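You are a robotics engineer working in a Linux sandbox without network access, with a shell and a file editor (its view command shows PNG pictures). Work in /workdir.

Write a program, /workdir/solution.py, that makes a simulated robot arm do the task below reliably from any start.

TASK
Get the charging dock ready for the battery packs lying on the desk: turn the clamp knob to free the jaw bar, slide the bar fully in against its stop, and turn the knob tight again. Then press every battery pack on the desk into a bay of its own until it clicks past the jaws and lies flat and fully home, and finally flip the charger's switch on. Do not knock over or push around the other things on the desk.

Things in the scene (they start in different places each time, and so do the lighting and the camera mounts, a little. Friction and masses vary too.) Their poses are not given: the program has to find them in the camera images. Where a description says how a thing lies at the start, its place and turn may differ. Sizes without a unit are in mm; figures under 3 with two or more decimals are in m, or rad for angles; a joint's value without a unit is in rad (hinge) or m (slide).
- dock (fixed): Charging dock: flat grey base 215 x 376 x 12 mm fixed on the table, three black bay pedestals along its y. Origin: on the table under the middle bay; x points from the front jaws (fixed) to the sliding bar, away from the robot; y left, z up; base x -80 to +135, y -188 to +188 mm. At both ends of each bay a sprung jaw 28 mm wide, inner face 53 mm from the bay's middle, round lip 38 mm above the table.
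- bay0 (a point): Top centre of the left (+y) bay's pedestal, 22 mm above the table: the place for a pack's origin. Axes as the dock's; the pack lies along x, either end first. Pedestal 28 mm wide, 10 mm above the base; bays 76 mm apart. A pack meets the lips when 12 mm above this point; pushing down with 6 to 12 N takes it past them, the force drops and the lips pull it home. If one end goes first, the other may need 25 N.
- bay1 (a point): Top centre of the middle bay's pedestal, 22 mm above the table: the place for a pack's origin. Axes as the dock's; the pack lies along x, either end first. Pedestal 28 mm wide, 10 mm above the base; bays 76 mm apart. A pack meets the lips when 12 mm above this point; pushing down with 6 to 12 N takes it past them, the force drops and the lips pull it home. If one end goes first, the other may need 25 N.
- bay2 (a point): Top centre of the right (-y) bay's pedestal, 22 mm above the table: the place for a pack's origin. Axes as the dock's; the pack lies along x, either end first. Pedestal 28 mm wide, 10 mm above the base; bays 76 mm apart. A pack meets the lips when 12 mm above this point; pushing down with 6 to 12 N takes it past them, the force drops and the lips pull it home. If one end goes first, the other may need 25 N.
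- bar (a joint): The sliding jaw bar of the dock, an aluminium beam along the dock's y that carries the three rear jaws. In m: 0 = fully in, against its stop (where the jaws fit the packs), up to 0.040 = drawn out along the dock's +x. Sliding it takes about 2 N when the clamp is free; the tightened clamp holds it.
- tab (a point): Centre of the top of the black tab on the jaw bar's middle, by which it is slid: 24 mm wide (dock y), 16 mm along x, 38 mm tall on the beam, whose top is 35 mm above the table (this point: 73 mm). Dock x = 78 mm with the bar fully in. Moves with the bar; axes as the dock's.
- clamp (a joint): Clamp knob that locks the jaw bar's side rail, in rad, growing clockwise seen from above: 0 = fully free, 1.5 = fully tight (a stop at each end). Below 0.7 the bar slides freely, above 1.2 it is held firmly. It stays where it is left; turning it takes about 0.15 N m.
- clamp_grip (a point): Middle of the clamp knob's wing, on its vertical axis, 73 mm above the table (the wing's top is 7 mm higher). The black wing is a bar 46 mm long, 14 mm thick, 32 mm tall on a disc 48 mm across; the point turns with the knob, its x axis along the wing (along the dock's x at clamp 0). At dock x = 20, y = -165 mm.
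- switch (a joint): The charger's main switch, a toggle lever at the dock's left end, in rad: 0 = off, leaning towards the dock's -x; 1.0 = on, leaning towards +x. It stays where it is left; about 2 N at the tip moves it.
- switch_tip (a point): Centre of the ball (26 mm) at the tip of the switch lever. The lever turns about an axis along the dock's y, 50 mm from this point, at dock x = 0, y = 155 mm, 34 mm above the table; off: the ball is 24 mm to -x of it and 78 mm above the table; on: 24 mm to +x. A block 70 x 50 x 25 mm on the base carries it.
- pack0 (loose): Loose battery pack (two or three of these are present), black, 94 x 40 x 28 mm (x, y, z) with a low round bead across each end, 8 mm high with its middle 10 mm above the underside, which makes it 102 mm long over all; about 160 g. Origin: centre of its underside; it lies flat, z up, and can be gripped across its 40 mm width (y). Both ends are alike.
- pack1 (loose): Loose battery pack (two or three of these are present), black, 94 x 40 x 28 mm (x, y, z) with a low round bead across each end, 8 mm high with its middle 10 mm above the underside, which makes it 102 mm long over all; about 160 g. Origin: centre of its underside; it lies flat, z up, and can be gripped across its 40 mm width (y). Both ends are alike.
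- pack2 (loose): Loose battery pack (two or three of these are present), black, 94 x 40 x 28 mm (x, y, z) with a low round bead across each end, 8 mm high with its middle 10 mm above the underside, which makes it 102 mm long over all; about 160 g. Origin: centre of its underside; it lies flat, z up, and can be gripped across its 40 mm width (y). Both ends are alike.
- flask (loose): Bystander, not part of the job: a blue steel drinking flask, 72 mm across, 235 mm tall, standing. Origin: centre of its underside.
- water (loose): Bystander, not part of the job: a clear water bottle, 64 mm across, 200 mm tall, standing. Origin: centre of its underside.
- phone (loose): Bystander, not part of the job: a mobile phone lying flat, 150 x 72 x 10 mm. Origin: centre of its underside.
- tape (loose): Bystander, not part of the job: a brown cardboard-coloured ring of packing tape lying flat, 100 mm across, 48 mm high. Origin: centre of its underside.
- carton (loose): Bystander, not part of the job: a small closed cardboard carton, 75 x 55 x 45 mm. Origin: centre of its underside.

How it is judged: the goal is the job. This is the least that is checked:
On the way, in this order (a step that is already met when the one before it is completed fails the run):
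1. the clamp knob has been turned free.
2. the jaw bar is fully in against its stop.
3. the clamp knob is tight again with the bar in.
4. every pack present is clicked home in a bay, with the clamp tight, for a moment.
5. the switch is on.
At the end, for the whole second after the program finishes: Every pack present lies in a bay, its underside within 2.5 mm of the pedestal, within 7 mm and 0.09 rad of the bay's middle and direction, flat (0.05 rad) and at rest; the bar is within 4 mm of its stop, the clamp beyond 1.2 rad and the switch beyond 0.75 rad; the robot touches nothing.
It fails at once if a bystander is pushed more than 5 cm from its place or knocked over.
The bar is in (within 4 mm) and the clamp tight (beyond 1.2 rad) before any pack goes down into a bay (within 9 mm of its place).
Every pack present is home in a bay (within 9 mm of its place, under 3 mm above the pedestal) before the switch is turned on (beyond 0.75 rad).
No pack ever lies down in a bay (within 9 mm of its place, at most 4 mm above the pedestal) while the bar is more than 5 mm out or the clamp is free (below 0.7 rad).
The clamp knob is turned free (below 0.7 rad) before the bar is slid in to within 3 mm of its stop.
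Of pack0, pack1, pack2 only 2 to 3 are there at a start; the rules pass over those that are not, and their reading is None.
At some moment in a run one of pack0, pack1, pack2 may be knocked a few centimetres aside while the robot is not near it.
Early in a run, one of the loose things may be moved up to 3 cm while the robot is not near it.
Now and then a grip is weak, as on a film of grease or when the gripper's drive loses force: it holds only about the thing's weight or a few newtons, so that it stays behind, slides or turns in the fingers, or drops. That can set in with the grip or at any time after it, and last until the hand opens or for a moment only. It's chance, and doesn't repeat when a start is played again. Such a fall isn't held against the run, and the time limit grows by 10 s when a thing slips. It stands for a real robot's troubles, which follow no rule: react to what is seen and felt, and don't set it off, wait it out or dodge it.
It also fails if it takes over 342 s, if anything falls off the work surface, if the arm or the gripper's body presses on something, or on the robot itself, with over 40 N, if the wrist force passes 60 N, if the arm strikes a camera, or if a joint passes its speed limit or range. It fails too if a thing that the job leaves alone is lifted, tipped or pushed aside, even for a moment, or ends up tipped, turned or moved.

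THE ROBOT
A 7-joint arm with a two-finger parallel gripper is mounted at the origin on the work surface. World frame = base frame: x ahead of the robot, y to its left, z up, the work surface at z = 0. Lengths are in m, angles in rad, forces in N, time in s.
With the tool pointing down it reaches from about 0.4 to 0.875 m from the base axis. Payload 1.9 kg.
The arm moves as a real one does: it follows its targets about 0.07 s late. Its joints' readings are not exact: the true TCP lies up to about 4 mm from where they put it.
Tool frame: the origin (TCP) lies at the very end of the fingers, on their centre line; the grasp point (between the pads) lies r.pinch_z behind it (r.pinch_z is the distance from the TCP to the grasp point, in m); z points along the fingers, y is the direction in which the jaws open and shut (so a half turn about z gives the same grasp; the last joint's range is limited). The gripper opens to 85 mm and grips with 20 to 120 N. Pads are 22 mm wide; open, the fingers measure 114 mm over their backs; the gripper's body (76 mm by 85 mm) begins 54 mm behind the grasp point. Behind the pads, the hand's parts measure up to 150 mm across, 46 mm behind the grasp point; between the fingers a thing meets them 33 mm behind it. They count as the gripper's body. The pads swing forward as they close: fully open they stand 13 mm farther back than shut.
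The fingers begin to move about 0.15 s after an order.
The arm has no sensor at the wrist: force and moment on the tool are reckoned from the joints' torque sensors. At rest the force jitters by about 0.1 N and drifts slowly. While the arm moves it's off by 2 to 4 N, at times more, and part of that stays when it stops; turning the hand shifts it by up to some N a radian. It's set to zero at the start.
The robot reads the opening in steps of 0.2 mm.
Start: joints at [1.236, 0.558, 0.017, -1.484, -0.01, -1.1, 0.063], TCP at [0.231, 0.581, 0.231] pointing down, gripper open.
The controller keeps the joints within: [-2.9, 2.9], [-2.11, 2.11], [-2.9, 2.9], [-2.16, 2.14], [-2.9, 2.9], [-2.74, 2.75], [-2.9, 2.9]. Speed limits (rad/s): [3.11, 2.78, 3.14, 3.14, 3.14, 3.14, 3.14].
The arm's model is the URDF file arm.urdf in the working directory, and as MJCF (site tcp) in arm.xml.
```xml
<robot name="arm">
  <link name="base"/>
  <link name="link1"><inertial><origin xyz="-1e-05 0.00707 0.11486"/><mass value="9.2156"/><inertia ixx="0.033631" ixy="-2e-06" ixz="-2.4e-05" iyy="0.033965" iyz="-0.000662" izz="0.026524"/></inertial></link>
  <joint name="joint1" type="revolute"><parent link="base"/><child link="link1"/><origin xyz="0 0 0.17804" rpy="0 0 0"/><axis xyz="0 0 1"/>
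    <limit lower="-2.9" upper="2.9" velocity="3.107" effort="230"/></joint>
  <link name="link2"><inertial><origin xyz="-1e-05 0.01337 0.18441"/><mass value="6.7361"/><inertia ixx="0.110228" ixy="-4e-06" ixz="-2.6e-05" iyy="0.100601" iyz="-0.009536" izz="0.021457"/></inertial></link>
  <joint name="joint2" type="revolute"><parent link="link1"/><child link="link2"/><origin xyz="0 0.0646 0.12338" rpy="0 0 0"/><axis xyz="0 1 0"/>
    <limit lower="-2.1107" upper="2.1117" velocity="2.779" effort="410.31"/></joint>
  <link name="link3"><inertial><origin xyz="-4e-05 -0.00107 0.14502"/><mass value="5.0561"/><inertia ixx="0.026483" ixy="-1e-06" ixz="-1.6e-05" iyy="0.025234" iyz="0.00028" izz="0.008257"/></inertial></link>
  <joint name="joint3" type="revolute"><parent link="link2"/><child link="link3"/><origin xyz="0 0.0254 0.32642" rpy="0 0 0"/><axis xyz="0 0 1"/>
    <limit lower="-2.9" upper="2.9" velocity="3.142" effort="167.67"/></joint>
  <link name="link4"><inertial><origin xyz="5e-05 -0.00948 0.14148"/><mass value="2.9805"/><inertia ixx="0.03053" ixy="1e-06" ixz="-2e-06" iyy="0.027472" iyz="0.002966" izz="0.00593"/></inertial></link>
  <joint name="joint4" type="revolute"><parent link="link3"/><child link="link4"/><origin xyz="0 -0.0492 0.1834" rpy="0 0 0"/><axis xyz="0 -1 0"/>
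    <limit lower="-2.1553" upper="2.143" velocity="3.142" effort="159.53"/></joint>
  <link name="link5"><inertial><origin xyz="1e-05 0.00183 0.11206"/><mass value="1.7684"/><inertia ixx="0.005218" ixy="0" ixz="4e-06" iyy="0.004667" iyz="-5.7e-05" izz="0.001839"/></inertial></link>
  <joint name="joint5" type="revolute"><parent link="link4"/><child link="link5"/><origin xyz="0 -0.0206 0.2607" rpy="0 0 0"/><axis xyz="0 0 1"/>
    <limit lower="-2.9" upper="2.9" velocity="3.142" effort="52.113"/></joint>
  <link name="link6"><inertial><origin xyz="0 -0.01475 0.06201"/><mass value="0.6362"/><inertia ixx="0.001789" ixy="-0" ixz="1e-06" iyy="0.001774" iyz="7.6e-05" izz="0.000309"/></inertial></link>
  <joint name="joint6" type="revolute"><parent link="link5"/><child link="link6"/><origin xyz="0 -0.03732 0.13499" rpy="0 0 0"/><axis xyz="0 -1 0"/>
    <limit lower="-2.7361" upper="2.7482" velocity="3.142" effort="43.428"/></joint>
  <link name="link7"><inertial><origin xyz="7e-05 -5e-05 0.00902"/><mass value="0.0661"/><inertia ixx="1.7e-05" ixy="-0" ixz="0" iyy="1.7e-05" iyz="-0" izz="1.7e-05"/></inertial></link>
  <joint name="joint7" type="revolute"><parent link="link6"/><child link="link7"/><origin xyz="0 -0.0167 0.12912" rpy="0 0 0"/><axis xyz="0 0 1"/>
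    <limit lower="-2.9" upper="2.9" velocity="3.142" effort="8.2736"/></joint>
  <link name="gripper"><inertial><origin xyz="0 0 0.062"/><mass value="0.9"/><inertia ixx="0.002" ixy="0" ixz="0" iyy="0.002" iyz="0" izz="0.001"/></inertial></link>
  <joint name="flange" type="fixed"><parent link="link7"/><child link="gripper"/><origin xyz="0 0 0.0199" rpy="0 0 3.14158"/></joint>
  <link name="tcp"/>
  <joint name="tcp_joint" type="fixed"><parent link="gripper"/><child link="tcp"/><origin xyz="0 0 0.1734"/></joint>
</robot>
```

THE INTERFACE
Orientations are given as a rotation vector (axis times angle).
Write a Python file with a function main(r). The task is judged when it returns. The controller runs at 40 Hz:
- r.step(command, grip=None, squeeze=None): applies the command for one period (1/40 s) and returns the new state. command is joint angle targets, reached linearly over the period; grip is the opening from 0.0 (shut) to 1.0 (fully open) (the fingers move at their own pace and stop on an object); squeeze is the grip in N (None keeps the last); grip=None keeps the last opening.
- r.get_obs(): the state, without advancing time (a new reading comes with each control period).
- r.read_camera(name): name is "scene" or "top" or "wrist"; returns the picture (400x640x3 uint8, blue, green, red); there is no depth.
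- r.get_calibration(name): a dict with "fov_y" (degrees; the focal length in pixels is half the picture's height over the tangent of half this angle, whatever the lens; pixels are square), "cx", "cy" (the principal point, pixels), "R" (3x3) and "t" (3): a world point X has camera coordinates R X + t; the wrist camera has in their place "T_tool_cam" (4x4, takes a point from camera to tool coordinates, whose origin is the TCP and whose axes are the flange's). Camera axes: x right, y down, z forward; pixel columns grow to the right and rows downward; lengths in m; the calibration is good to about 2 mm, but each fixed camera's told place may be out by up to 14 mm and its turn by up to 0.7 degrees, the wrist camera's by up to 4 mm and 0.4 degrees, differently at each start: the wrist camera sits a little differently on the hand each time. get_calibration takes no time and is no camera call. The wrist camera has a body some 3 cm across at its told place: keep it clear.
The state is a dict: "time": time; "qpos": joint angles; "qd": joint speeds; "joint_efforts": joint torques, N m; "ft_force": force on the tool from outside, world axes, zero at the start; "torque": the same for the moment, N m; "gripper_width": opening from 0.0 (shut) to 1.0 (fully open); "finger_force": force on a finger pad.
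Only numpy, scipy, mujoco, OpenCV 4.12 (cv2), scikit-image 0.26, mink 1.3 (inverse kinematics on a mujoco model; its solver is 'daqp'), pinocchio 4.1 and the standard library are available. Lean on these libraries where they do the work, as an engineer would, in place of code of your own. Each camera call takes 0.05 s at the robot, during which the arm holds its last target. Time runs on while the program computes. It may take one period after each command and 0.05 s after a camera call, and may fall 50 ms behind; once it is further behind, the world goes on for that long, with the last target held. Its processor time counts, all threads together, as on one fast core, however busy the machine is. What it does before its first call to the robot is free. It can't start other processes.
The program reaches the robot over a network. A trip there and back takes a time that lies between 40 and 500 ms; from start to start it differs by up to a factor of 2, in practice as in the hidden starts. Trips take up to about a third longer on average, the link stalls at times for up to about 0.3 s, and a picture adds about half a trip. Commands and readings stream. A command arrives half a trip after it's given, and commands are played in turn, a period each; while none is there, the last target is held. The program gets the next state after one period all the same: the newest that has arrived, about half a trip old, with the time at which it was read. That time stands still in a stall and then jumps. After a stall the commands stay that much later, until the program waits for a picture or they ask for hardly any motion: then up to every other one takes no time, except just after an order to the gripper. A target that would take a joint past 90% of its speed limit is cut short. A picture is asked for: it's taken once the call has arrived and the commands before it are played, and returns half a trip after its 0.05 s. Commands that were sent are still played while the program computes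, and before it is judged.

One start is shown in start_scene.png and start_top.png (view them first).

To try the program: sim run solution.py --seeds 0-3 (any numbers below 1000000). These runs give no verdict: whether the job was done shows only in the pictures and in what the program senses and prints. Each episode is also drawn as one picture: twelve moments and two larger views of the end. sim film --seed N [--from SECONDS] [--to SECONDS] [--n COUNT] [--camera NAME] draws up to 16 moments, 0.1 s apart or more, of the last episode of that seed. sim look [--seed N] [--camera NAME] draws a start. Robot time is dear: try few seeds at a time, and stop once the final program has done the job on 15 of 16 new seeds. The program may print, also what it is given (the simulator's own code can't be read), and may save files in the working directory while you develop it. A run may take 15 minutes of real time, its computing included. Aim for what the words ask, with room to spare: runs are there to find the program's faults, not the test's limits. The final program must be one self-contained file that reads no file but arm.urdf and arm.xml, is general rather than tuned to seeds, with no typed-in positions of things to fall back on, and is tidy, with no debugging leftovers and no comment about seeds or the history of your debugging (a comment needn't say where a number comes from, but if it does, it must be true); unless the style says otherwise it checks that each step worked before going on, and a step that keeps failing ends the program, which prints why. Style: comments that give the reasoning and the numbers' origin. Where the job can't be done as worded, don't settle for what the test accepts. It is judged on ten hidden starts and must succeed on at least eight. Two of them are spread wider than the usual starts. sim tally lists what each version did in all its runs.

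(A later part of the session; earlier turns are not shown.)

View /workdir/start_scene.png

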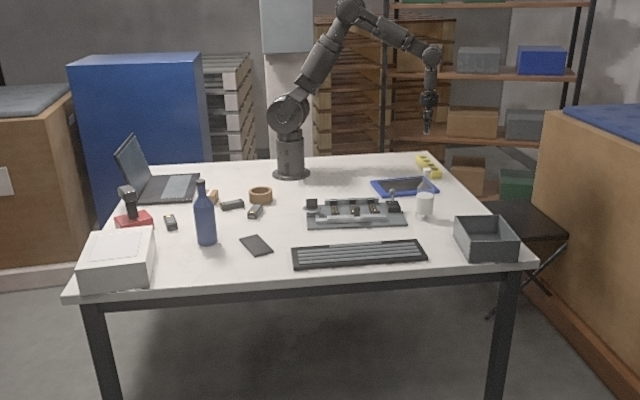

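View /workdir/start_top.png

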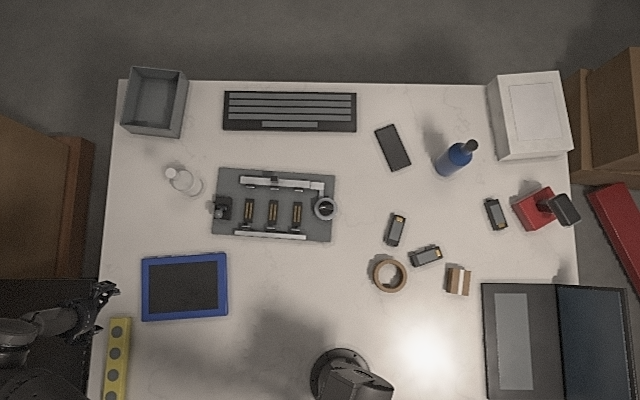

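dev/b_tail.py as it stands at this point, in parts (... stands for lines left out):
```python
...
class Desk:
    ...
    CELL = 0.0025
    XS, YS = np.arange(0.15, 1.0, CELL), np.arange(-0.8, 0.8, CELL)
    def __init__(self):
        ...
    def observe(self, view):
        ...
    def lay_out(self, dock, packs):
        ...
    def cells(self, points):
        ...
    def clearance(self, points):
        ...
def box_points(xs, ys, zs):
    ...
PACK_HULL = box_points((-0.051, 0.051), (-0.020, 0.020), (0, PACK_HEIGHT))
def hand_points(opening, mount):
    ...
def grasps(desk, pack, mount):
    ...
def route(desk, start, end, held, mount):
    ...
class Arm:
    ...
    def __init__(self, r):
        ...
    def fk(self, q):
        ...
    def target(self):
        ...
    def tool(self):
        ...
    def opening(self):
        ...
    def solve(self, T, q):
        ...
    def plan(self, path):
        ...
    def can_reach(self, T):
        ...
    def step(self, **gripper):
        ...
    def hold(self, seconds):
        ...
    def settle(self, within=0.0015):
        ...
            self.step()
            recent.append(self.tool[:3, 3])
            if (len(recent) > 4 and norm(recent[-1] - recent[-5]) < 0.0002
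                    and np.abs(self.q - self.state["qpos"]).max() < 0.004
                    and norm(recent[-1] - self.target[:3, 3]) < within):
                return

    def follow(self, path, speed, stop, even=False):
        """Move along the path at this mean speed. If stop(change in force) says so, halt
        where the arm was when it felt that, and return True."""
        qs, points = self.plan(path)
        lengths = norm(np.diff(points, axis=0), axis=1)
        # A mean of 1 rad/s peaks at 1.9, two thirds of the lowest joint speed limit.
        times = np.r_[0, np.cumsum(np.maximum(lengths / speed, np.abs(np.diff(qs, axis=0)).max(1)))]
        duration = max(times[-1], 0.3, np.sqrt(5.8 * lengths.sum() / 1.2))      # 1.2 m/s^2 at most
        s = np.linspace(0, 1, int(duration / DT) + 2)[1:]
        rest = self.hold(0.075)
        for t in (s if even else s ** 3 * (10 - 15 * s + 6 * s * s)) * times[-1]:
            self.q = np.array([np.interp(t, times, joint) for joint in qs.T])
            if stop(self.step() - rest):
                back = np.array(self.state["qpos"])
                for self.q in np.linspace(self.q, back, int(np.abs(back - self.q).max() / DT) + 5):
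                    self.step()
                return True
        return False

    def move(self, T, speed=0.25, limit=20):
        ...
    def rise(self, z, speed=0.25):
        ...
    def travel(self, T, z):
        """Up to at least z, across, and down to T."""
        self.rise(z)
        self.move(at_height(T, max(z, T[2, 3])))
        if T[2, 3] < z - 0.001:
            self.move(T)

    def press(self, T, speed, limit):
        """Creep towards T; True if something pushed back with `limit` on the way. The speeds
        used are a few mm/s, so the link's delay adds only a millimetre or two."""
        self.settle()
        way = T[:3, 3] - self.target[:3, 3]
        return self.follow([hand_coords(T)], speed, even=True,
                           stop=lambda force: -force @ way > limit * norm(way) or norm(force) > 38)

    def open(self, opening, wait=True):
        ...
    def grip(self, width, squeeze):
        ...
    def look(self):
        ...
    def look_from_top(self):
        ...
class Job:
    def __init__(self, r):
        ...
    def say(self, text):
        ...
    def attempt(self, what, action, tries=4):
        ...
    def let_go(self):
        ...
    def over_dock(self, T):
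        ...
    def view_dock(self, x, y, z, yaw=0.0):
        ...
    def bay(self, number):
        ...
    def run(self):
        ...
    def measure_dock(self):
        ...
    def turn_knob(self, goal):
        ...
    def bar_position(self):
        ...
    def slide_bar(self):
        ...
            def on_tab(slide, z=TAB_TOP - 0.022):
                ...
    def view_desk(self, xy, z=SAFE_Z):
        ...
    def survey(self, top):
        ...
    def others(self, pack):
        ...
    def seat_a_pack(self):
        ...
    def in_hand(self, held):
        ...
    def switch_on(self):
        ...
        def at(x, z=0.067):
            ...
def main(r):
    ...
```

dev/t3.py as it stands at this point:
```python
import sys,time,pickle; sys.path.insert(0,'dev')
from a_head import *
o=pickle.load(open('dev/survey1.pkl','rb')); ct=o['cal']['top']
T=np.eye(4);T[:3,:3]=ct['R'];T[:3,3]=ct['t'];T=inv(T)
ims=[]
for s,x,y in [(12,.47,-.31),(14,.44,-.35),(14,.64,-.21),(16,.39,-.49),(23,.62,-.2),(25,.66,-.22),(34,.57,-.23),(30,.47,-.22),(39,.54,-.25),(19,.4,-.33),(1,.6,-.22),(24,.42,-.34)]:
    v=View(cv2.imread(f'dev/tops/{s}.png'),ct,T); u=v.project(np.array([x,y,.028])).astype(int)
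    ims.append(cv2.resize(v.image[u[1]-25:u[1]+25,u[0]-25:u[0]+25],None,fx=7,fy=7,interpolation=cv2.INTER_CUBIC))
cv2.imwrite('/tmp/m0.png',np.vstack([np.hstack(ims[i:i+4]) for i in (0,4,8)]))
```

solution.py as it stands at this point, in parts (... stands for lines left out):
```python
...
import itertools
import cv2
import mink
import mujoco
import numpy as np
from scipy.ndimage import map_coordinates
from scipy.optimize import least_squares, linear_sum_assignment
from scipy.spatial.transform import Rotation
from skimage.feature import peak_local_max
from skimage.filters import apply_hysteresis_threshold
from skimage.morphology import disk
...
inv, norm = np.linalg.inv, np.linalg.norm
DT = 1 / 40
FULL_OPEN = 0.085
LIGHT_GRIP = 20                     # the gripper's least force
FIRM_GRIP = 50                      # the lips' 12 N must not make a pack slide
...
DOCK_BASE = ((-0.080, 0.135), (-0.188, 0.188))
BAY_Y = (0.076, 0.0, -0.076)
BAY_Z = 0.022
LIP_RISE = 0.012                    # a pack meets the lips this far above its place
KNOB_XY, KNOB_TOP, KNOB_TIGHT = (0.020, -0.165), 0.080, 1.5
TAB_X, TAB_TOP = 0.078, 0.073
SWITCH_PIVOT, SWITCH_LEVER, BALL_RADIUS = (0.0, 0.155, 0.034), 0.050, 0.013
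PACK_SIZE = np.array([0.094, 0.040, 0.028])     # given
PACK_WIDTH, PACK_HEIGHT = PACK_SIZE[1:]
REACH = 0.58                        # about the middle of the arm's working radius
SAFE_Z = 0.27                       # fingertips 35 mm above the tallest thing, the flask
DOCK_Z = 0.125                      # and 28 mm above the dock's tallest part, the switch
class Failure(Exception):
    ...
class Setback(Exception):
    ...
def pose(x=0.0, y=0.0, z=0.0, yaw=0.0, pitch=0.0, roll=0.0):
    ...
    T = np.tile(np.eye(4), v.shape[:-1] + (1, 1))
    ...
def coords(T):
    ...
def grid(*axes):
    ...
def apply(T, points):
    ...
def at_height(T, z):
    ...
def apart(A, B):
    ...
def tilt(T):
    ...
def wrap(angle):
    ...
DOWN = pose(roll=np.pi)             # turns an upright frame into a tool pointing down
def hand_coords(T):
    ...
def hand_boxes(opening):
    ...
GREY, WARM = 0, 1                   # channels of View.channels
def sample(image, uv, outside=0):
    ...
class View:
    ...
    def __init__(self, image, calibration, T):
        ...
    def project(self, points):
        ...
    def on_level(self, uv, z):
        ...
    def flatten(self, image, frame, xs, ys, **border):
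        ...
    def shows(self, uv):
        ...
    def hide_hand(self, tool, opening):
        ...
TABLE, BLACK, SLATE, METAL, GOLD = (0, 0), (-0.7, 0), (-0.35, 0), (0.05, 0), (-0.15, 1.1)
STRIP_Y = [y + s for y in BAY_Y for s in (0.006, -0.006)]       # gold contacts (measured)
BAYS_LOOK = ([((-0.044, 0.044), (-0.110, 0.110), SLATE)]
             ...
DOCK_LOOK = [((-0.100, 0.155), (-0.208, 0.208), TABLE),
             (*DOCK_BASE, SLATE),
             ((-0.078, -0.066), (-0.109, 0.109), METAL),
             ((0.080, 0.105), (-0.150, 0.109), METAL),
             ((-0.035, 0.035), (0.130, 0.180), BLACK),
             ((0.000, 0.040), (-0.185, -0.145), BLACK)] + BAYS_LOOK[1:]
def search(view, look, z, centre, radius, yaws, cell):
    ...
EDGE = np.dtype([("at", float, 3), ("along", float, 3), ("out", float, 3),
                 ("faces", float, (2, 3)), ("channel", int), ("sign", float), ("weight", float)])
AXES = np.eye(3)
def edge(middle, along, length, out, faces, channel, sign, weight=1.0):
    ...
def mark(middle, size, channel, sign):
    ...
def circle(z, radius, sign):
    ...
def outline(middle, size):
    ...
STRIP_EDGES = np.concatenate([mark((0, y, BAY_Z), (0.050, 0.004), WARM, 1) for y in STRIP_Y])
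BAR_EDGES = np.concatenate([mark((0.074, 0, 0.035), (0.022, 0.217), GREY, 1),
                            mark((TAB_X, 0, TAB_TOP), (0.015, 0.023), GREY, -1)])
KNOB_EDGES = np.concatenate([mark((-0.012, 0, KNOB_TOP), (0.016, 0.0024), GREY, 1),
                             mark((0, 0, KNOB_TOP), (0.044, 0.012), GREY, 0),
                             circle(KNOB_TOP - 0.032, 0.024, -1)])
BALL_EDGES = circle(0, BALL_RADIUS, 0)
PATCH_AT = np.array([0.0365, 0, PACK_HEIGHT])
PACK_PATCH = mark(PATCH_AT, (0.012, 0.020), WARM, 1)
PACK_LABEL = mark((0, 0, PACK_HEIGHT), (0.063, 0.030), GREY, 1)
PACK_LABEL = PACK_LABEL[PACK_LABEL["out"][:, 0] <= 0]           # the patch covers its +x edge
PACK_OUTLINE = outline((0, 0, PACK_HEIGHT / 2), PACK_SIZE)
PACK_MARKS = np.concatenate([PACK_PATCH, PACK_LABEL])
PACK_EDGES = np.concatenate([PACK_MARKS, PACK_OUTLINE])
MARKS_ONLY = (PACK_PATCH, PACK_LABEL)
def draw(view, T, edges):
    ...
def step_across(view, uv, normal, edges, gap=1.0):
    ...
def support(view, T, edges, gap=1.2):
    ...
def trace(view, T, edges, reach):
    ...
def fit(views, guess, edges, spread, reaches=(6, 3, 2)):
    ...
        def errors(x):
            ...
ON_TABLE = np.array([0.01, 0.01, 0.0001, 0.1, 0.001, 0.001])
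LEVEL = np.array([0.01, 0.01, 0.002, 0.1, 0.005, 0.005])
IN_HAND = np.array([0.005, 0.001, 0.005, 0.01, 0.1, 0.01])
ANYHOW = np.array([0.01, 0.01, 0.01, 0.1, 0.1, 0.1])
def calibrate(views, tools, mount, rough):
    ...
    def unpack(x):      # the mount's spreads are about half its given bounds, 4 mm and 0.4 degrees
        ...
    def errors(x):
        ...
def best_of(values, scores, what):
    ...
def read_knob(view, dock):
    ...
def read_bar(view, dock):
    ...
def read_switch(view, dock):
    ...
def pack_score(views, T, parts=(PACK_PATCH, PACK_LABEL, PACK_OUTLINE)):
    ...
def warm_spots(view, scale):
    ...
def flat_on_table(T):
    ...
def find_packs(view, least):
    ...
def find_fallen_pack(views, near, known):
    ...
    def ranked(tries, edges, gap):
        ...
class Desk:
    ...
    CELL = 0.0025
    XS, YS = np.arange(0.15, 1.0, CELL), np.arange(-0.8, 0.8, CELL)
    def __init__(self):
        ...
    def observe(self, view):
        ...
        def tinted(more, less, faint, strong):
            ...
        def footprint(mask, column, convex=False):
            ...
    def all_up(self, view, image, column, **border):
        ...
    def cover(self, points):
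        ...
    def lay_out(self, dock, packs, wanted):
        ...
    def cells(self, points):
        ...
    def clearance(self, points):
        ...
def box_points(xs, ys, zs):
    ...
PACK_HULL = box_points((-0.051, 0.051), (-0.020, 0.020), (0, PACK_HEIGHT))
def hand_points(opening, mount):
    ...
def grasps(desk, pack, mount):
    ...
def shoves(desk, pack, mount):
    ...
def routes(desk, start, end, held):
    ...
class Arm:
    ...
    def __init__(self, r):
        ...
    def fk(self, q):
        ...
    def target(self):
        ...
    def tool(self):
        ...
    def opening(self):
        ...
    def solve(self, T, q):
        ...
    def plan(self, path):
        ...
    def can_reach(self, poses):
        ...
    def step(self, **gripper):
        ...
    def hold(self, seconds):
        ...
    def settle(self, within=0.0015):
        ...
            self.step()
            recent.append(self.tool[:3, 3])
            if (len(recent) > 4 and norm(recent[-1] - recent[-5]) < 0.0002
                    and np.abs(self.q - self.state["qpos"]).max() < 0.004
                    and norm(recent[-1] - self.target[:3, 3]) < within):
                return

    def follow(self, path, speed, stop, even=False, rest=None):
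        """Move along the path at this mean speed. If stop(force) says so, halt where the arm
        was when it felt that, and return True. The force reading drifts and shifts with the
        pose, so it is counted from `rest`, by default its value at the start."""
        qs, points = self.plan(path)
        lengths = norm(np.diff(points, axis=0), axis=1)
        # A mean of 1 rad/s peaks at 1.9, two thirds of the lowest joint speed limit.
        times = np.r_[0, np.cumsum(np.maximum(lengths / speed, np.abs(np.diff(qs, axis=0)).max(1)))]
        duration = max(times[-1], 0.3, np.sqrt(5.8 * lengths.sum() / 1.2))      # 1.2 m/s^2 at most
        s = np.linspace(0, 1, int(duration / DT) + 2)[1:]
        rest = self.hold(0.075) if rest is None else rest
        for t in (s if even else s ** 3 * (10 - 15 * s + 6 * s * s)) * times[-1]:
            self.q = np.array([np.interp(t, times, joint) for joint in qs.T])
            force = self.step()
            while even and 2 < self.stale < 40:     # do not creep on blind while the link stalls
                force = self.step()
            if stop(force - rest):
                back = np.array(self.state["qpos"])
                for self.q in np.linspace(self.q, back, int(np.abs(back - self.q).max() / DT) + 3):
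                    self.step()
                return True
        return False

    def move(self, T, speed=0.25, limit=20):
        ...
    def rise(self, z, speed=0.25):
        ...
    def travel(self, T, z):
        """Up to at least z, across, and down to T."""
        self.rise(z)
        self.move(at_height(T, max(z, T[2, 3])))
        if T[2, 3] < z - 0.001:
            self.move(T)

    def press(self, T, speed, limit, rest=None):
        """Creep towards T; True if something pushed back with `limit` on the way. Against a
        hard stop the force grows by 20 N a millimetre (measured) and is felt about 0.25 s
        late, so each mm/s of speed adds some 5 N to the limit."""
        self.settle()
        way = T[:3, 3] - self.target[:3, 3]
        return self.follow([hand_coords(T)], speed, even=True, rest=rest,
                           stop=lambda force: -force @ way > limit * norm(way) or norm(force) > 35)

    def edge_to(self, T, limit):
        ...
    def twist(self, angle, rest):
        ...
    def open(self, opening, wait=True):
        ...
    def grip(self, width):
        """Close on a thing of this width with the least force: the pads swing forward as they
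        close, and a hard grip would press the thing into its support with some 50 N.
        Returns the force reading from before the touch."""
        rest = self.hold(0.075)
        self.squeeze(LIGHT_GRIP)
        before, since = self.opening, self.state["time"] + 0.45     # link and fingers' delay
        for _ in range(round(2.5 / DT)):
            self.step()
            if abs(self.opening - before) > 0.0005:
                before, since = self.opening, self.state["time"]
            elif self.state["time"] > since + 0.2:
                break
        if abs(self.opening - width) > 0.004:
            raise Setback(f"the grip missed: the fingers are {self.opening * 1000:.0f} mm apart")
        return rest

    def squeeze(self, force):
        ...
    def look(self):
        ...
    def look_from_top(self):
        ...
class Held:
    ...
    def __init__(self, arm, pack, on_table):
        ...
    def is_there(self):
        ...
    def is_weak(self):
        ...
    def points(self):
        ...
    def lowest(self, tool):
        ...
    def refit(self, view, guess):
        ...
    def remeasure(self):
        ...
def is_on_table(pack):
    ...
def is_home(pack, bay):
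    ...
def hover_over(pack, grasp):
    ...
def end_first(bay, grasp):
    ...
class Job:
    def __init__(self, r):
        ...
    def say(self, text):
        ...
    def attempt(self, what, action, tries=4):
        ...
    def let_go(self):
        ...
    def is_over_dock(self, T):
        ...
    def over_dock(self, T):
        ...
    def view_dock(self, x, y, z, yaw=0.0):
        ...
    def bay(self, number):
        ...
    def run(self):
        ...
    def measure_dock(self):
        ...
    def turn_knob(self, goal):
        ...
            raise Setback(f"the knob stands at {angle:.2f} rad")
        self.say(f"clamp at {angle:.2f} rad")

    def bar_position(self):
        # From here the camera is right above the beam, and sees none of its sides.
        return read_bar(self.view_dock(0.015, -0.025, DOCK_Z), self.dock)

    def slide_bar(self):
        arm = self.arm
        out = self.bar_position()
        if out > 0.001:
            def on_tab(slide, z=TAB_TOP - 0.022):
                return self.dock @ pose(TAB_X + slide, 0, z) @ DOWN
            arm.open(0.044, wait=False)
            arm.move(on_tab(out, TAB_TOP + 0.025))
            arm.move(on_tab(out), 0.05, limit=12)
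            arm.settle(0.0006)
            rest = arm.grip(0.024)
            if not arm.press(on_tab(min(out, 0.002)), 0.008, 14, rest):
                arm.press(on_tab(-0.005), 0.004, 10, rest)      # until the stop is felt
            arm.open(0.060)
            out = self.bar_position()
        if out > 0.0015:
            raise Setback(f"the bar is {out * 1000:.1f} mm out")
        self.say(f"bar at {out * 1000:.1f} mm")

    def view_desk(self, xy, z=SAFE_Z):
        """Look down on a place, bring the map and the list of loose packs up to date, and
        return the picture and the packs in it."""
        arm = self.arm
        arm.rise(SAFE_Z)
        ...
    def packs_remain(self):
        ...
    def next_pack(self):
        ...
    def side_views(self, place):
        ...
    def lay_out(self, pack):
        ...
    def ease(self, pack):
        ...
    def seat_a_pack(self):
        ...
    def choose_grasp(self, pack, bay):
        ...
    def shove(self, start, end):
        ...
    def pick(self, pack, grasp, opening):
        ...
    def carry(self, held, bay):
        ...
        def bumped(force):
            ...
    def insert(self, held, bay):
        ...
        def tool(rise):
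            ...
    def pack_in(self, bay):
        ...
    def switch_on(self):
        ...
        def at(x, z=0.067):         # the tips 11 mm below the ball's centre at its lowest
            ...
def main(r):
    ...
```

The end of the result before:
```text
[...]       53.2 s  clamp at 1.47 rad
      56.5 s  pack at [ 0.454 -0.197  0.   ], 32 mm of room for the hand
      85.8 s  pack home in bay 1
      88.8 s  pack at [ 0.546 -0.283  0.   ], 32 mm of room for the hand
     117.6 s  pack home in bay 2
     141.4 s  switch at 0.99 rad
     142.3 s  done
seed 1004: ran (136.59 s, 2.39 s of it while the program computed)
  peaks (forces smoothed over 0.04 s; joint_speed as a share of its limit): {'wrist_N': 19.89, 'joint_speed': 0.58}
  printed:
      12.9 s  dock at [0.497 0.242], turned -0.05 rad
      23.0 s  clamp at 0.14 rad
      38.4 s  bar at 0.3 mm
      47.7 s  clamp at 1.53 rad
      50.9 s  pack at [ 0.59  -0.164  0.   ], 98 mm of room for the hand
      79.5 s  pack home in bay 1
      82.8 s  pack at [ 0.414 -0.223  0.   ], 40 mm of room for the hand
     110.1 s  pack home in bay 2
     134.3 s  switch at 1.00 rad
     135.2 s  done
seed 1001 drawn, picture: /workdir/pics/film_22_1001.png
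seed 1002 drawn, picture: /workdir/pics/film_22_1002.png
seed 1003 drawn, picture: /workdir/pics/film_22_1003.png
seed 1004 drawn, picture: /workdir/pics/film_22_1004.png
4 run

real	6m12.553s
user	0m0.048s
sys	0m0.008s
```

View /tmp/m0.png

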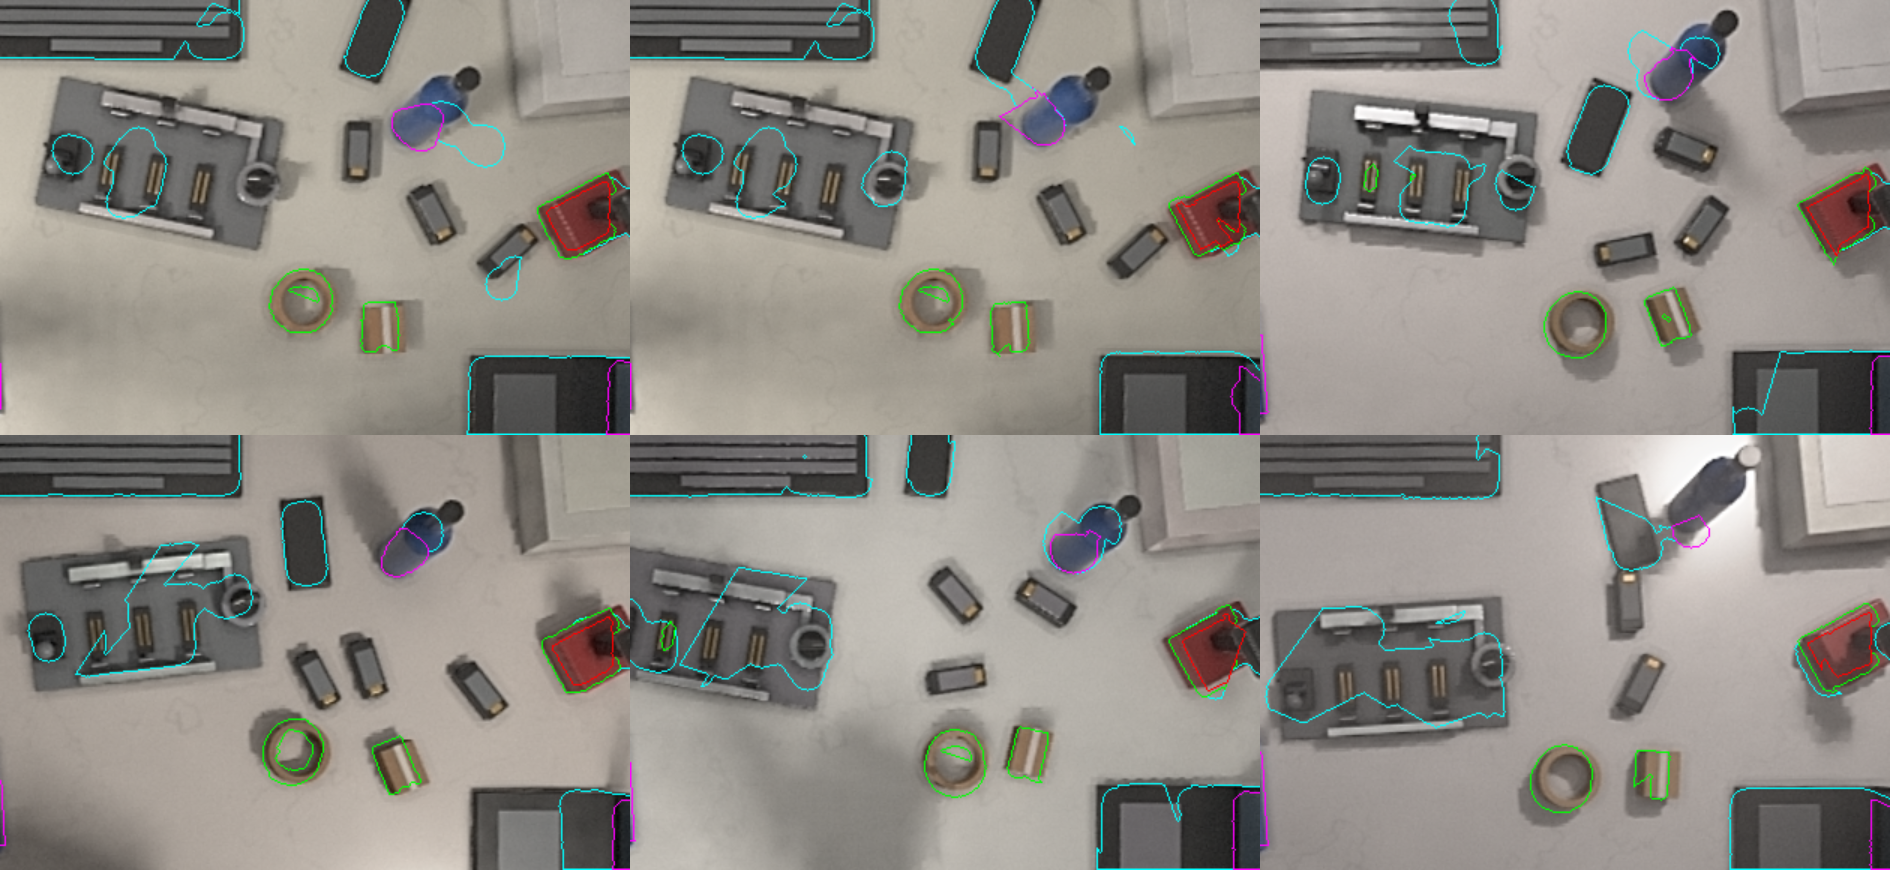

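```bash
cd /workdir; python - <<'E'
exec(open('dev/ed.py').read())
between("    def slide_bar(self):","        if out > 0.0015:",'''    def slide_bar(self):
        """Push the tab from behind with shut fingers. Gripping it would tie the arm to the
        bar's rails, and the arm's small wanderings then cost up to 38 N (measured)."""
        arm = self.arm

        def behind_tab(slide, z=TAB_TOP - 0.018):   # half the tab and half a pad make 19 mm
            return self.dock @ pose(TAB_X + 0.019 + slide, 0, z) @ DOWN
        out = self.bar_position()
        if out > 0.001:
            arm.open(0.0, wait=False)
            arm.move(behind_tab(out + 0.008, DOCK_Z))
            arm.move(behind_tab(out + 0.008), 0.06, limit=12)
            if not arm.press(behind_tab(0.003), 0.010, 12):
                arm.press(behind_tab(-0.006), 0.004, 10)        # until the stop is felt
            arm.move(behind_tab(out + 0.008))
            arm.rise(DOCK_Z)
            arm.open(0.060, wait=False)
            out = self.bar_position()
''')
rep("def follow(self, path, speed, stop, even=False, rest=None):","def follow(self, path, speed, stop, even=False):")
rep("so it is counted from `rest`, by default its value at the start.","so it is counted from its value at the start.")
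rep("rest = self.hold(0.075) if rest is None else rest","rest = self.hold(0.075)")
rep("def press(self, T, speed, limit, rest=None):","def press(self, T, speed, limit):")
rep("even=True, rest=rest,","even=True,")
save()
E
sim film --seed 1002 --from 100 --to 150 --n 12 --camera wrist; python -c "
import cv2,numpy as np
im=[cv2.resize(cv2.imread(f'pics/film_22_{s}.png')[675:],None,fx=.8,fy=.8,interpolation=cv2.INTER_AREA) for s in range(1001,1005)]
cv2.imwrite('/tmp/m0.png',np.vstack([np.hstack(im[:2]),np.hstack(im[2:])]))"; cp $(ls -t pics/part* | head -1) /tmp/m1.png; sed -n '1,/^# -* the arm/p' solution.py | sed -n '1,60p;395,620p'
```

View /tmp/m0.png

View /tmp/m1.png

```text
picture: /workdir/pics/part_1_1002.png
"""Ready the charging dock, click the battery packs into it and switch it on.

The top camera (about 3 mm a pixel, its place known to 14 mm) only says where to look.
All that is touched is measured with the wrist camera, by fitting a model's edges to the
picture. That camera's mount is recalibrated on the dock first, because a pack's body
clears the jaws' lips by less than a millimetre. Each step is checked by eye afterwards
and tried again if it did not work.

Units are m, rad, N and s. Numbers marked "given" come from the task's description,
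those marked "measured" were read off rectified camera pictures.
"""
import itertools

import cv2
import mink
import mujoco
import numpy as np
from scipy.ndimage import map_coordinates
from scipy.optimize import least_squares, linear_sum_assignment
from scipy.spatial.transform import Rotation
from skimage.feature import peak_local_max
from skimage.filters import apply_hysteresis_threshold
from skimage.morphology import disk

cv2.setNumThreads(1)                # all threads' time is charged, so more gain nothing
inv, norm = np.linalg.inv, np.linalg.norm

DT = 1 / 40
FULL_OPEN = 0.085
LIGHT_GRIP = 20                     # the gripper's least force
FIRM_GRIP = 50                      # the lips' 12 N must not make a pack slide

# The dock, in its own frame (given).
DOCK_BASE = ((-0.080, 0.135), (-0.188, 0.188))
BAY_Y = (0.076, 0.0, -0.076)
BAY_Z = 0.022
LIP_RISE = 0.012                    # a pack meets the lips this far above its place
KNOB_XY, KNOB_TOP, KNOB_TIGHT = (0.020, -0.165), 0.080, 1.5
TAB_X, TAB_TOP = 0.078, 0.073
SWITCH_PIVOT, SWITCH_LEVER, BALL_RADIUS = (0.0, 0.155, 0.034), 0.050, 0.013

PACK_SIZE = np.array([0.094, 0.040, 0.028])     # given
PACK_WIDTH, PACK_HEIGHT = PACK_SIZE[1:]

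REACH = 0.58                        # about the middle of the arm's working radius
SAFE_Z = 0.27                       # fingertips 35 mm above the tallest thing, the flask
DOCK_Z = 0.125                      # and 28 mm above the dock's tallest part, the switch


class Failure(Exception):
    """The job cannot go on."""


class Setback(Exception):
    """This try at a step went wrong; another may work."""


# ---------------------------------------------------------------- geometry

def pose(x=0.0, y=0.0, z=0.0, yaw=0.0, pitch=0.0, roll=0.0):

def read_switch(view, dock):
    """The lever's angle, from the ball's outline: a circle square to the line of sight."""
    angles = np.arange(-0.1, 1.1, 0.01)
    balls = dock @ pose(*SWITCH_PIVOT, pitch=angles - 0.5) @ pose(z=SWITCH_LEVER)
    for ball in balls:
        ball[:3, :3] = Rotation.align_vectors(view.T[:3, 3] - ball[:3, 3], AXES[2])[0].as_matrix()
    return best_of(angles, support(view, balls, BALL_EDGES), "switch")


def pack_score(views, T, parts=(PACK_PATCH, PACK_LABEL, PACK_OUTLINE)):
    """How sure it is that a pack lies at T. Other things have a pack's gold, its grey or its
    outline, but not all of them, hence the geometric mean. On the table packs score 0.75
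    to 0.9 in wrist pictures; the carton, their best imitator, up to 0.55 (measured)."""
    scores = [np.mean([support(view, T, part)[0] for view in views]) for part in parts]
    return np.prod(np.clip(scores, 0.01, 1)) ** (1 / len(parts))


def warm_spots(view, scale):
    """Pixels, strongest first, that may be a pack's gold patch seen at `scale` pixels per m.
    Glare can turn a pack as pale as the table, but the patch always stands out."""
    warm = view.channels[..., WARM] - 0.2 * view.channels[..., GREY]
    spots = (cv2.GaussianBlur(warm, (0, 0), 0.004 * scale)
             - cv2.GaussianBlur(warm, (0, 0), 0.009 * scale)) * view.clear
    return peak_local_max(spots, min_distance=int(0.012 * scale), threshold_abs=3)[:, ::-1]


def flat_on_table(T):
    return pose(*T[:2, 3], 0, coords(T)[3])


def find_packs(view, least):
    """Poses of the packs flat on the table that score at least this: each warm spot is taken
    for a gold patch, and the pack is tried in every direction from it."""
    scale = view.focal / (view.T[2, 3] - PACK_HEIGHT)
    patches = view.on_level(warm_spots(view, scale), PACK_HEIGHT)
    yaws, rough = np.arange(0, 2 * np.pi, np.pi / 36), []
    for patch in [p for p in patches if 0.3 < norm(p[:2]) < 0.9][:60]:
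        T = pose(*patch, yaws) @ pose(*-PATCH_AT)
        scores = support(view, T, PACK_EDGES[::2], max(1.2, 0.0025 * scale))
        rough.append((scores.max(), T[scores.argmax()]))
    found = []
    for score, T in sorted(rough, key=lambda match: -match[0])[:8]:
        if score > 0.35:
            T = fit([view], T, PACK_EDGES, ON_TABLE, (max(2, 0.004 * scale), 2))
            if pack_score([view], T) > least and all(apart(T, other) > 0.03 for other in found):
                found.append(flat_on_table(T))
    return found


def find_fallen_pack(views, near, known):
    """The pose of a pack that lies near a place at any height and slant, or None. As in
    find_packs, but the patch's height is searched too, and all the views must agree."""
    scale = views[0].focal / (views[0].T[2, 3] - 0.05)
    spots = warm_spots(views[0], scale)
    turns = pose(0, 0, 0, *grid(np.arange(0, 6.28, 0.105), np.arange(-0.6, 0.61, 0.2),
                                np.arange(-0.9, 0.91, 0.3))) @ pose(*-PATCH_AT)

    def ranked(tries, edges, gap):
        scores = np.mean([support(view, tries, edges, gap * scale) for view in views], 0)
        return scores.max(), tries[np.argsort(-scores)]

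    patches = []
    for spot in spots[norm(views[0].on_level(spots, 0.04)[:, :2] - near[:2, 3], axis=1) < 0.16]:
        z, yaw = grid(np.arange(0.016, 0.11, 0.003), np.arange(0, 3.1, 0.39))
        points = views[0].on_level(spot[None], z[:, None])
        score, tries = ranked(pose(*points.T, yaw) @ pose(*-PATCH_AT), PACK_PATCH, 0.003)
        point = apply(tries[0], PATCH_AT)[0]
        if all(norm(point - apply(T, PATCH_AT)[0]) > 0.012 for T in known):
            patches.append((score, point))
    found = []
    for _, point in sorted(patches, key=lambda patch: -patch[0])[:4]:
        for T in ranked(pose(*point) @ turns, PACK_EDGES[1::4], 0.003)[1][:3]:
            T = fit(views, T, PACK_EDGES, ANYHOW, (8, 5, 3, 2))
            # Among the dock's black parts the outline is faint; then the marks must do.
            found.append((max(pack_score(views, T), pack_score(views, T, MARKS_ONLY) - 0.2), T))
        if max(score for score, _ in found) > 0.7:
            break
    score, T = max(found, key=lambda match: match[0], default=(0, None))
    if score < 0.52:
        return None
    return flat_on_table(T) if T[2, 3] < 0.004 and tilt(T) < 0.12 else T


# ---------------------------------------------------------------- what is in the way

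class Desk:
    """A height map of the desk, and how far points are from the things on it."""

    CELL = 0.0025
    XS, YS = np.arange(0.15, 1.0, CELL), np.arange(-0.8, 0.8, CELL)

    def __init__(self):
        self.things = np.zeros((len(self.XS), len(self.YS)), np.float32)
        self.levels = self.gaps = None

    def observe(self, view):
        """Map the bystanders by their colours. A cell is taken if a column standing on it has
        the colour all the way up in the picture, which leaves the footprint of a thing seen
        aslant. The clear bottle has no colour and is not mapped."""
        shown = view.clear > 0
        blue, green, red = cv2.split(np.log(cv2.blur(view.image, (3, 3)) + np.float32(20)))
        table = shown & (green >= np.median(green[shown]))      # the brighter half
        scale = view.focal / view.T[2, 3]                       # pixels per m
        # At the picture's rim too little of a thing may show to be recognised.
        inner = cv2.erode(view.clear, np.ones((25, 25)), borderValue=0)
        seen = self.all_up(view, inner, (0, 0.015)) > 0.99

        def tinted(more, less, faint, strong):
            """Where one channel exceeds another by more than it does on the table. Shiny things
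            are pale where they mirror the table, so a faint tint counts next to a strong one."""
            tint = (more - less - np.median((more - less)[table])) * shown
            mask = np.uint8(apply_hysteresis_threshold(tint, faint, strong))
            return cv2.morphologyEx(mask, cv2.MORPH_OPEN, disk(max(1, int(0.003 * scale))))

        def footprint(mask, column, convex=False):
            solid = np.zeros_like(view.clear)
            for blob in cv2.findContours(mask, cv2.RETR_EXTERNAL, cv2.CHAIN_APPROX_SIMPLE)[0]:
                if cv2.contourArea(blob) > (0.028 * scale) ** 2:        # gold patches are smaller
                    cv2.fillPoly(solid, [cv2.convexHull(blob) if convex else blob], 1)
            solid = cv2.morphologyEx(solid, cv2.MORPH_CLOSE,    # over the carton's white stripe
                                     disk(int(0.011 * scale)))
            solid[~shown] = 1                                   # what is hidden may be there
            return np.uint8(self.all_up(view, solid, column, borderValue=1) > 0.5)

        # Dark and over 55 mm wide, which no pack is: the phone. It is entered lower than it
        # is, as fingertips pass over it and only a pack that is pushed along must keep off.
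        dark = footprint(np.uint8(shown & (green < np.median(green[table]) - 0.55)), (0, 0.010))
        brown = footprint(tinted(red, blue, 0.12, 0.20), (0.005, 0.030))    # tape and carton
        stand = footprint(tinted(red, green, 0.25, 0.40), (0, 0.025), True)
        flask = footprint(tinted(blue, red, 0.12, 0.20), (0.010, 0.100), True)
        _, _, stats, middles = cv2.connectedComponentsWithStats(flask * seen)
        for middle in middles[1:][stats[1:, cv2.CC_STAT_AREA] > 30]:    # its cap may hide a part
            cv2.circle(flask, np.int32(middle), int(0.033 / self.CELL), 1, -1)
        # A barcode scanner, not among the listed things, rises from the red stand; its height
        # is an estimate.
        heights = np.max([0.005 * cv2.morphologyEx(dark, cv2.MORPH_OPEN, disk(11)), 0.048 * brown,
                          0.170 * cv2.erode(stand, disk(4)), 0.235 * flask], 0)
        self.things[seen] = heights[seen]

    def all_up(self, view, image, column, **border):
        return np.min([view.flatten(image, pose(z=z), self.XS, self.YS, **border)
                       for z in np.linspace(*column, 4)], 0)

    def cover(self, points):
        """A mask of the cells under these points' convex hull."""
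        cells = cv2.convexHull(np.int32(np.round(self.cells(points)[:, ::-1])))
        return cv2.fillConvexPoly(np.zeros_like(self.things), cells, 1)

    def lay_out(self, dock, packs, wanted):
        """Add the dock and the packs other than the wanted one, and work out the distances."""
        heights = self.things * (1 - self.cover(apply(wanted, PACK_HULL)))
        heights *= 1 - self.cover(apply(dock, box_points(*DOCK_BASE, [0])))
        blocks = [(dock, *DOCK_BASE, 0.012),
                  (dock, (-0.078, -0.047), (-0.110, 0.110), 0.042),         # front jaws
                  (dock, (0.047, 0.085), (-0.160, 0.110), 0.042),           # bar
                  (dock, (0.070, 0.086), (-0.012, 0.012), KNOB_TOP),        # tab
                  (dock, (-0.015, 0.055), (-0.200, -0.130), 0.048),         # knob's discs
                  (dock, (0.011, 0.029), (-0.188, -0.142), KNOB_TOP),       # its wing, tight
                  (dock, (-0.035, 0.035), (0.130, 0.180), 0.048),           # switch block
                  (dock, (-0.037, 0.005), (0.142, 0.168), 0.091)]           # its lever, off
        blocks += [(dock, (-0.038, 0.038), (y - 0.014, y + 0.014), BAY_Z) for y in BAY_Y]
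        solids = [(apply(T, list(itertools.product(xs, ys, [0]))), z) for T, xs, ys, z in blocks]
        solids += [(p, np.round(p[:, 2].max(), 2)) for p in (apply(T, PACK_HULL) for T in packs)]
        for points, z in solids:
            heights = np.maximum(heights, np.float32(z) * self.cover(points))
        self.levels = np.unique(heights)[1:]
        self.gaps = np.ones((len(self.levels) + 1, *heights.shape), np.float32)
        for gaps, level in zip(self.gaps, self.levels):
            outside, inside = (cv2.distanceTransform(np.uint8(m), cv2.DIST_L2, 5)
                               for m in (heights < level, heights >= level))
            # Tall things topple, and their place is the least sure: keep 10 mm more from them.
            gaps[:] = (outside - inside) * self.CELL - (0.010 if level > 0.1 else 0)

    def cells(self, points):
        return (points[..., :2] - (self.XS[0], self.YS[0])) / self.CELL

    def clearance(self, points):
        """Level distance from each point to the nearest thing that reaches within 4 mm of
        its height (the arm's given error); negative inside."""
        layer = np.searchsorted(self.levels, points[..., 2] - 0.004)
        return map_coordinates(self.gaps, [layer, *np.moveaxis(self.cells(points), -1, 0)],
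                               order=1, mode="nearest")


def box_points(xs, ys, zs):
    """Points round a box's lower and upper rim, at most 25 mm apart."""
    along = [np.linspace(a, b, int((b - a) / 0.025) + 2) for a, b in (xs, ys)]
    return np.array([p for p in itertools.product(*along, zs) if p[0] in xs or p[1] in ys])


PACK_HULL = box_points((-0.051, 0.051), (-0.020, 0.020), (0, PACK_HEIGHT))


def hand_points(opening, mount):
    """The outside of the gripper, the wrist above it and the camera, in the tool frame."""
    boxes = hand_boxes(opening) + [tuple((c - 0.022, c + 0.022) for c in mount[:3, 3]),
                                   ((-0.04, 0.04), (-0.04, 0.04), (-0.23, -0.17))]
    return np.concatenate([box_points(*box) for box in boxes])


def grasps(desk, pack, mount):
    """[(room, tool pose, opening)] for a pack, best first. Best is upright over the middle
    with 10 mm to spare at each pad. Where neighbours are close, that is traded for room:
    a narrower opening, a grip off the middle, the hand leaning along the pack."""
    # A pack that lies rolled may be gripped a little less rolled; the pads square it up.
    rolls = (-0.2, 0, 0.2) if abs(pack[2, 1]) > 0.15 else (0,)
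    half_turn, shift, lean, roll = grid((0, np.pi), np.linspace(-0.03, 0.03, 7),
                                        np.linspace(-0.4, 0.4, 5), rolls)
    # The fingertips stop 10 mm above the underside: clear of the table, and of the phone.
    tools = pack @ pose(yaw=half_turn) @ pose(shift, 0, 0.010, 0, lean, roll) @ DOWN
    twist = np.abs(wrap(np.arctan2(tools[:, 1, 0], tools[:, 0, 0]) - np.arctan2(*pack[1::-1, 3])))
    slant = np.arccos(np.clip(-tools[:, 2, 2], -1, 1))
    price = (0.15 * np.abs(shift) + 0.006 * np.hypot(lean, roll) + 0.003 * slant
             + 0.0003 * twist)      # each in m of room that it has to buy
    options = []
    for opening, extra in ((0.060, 0), (0.054, 0.0005), (0.048, 0.002))[:2 if roll.any() else 3]:
        room = desk.clearance(apply(tools, hand_points(opening, mount))).min(1)
        merit = np.minimum(room, 0.008) + np.minimum(room - 0.003, 0) - price - extra
        options += zip(merit, room, tools, itertools.repeat(opening))
    return [option[1:] for option in sorted(options, key=lambda option: -option[0])]


def shoves(desk, pack, mount):
    """[(room, tool pose, end pose)], best first: pushes on a pack's end with shut fingers,
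    which need no room at its sides, to bring it to where it can be gripped."""
```

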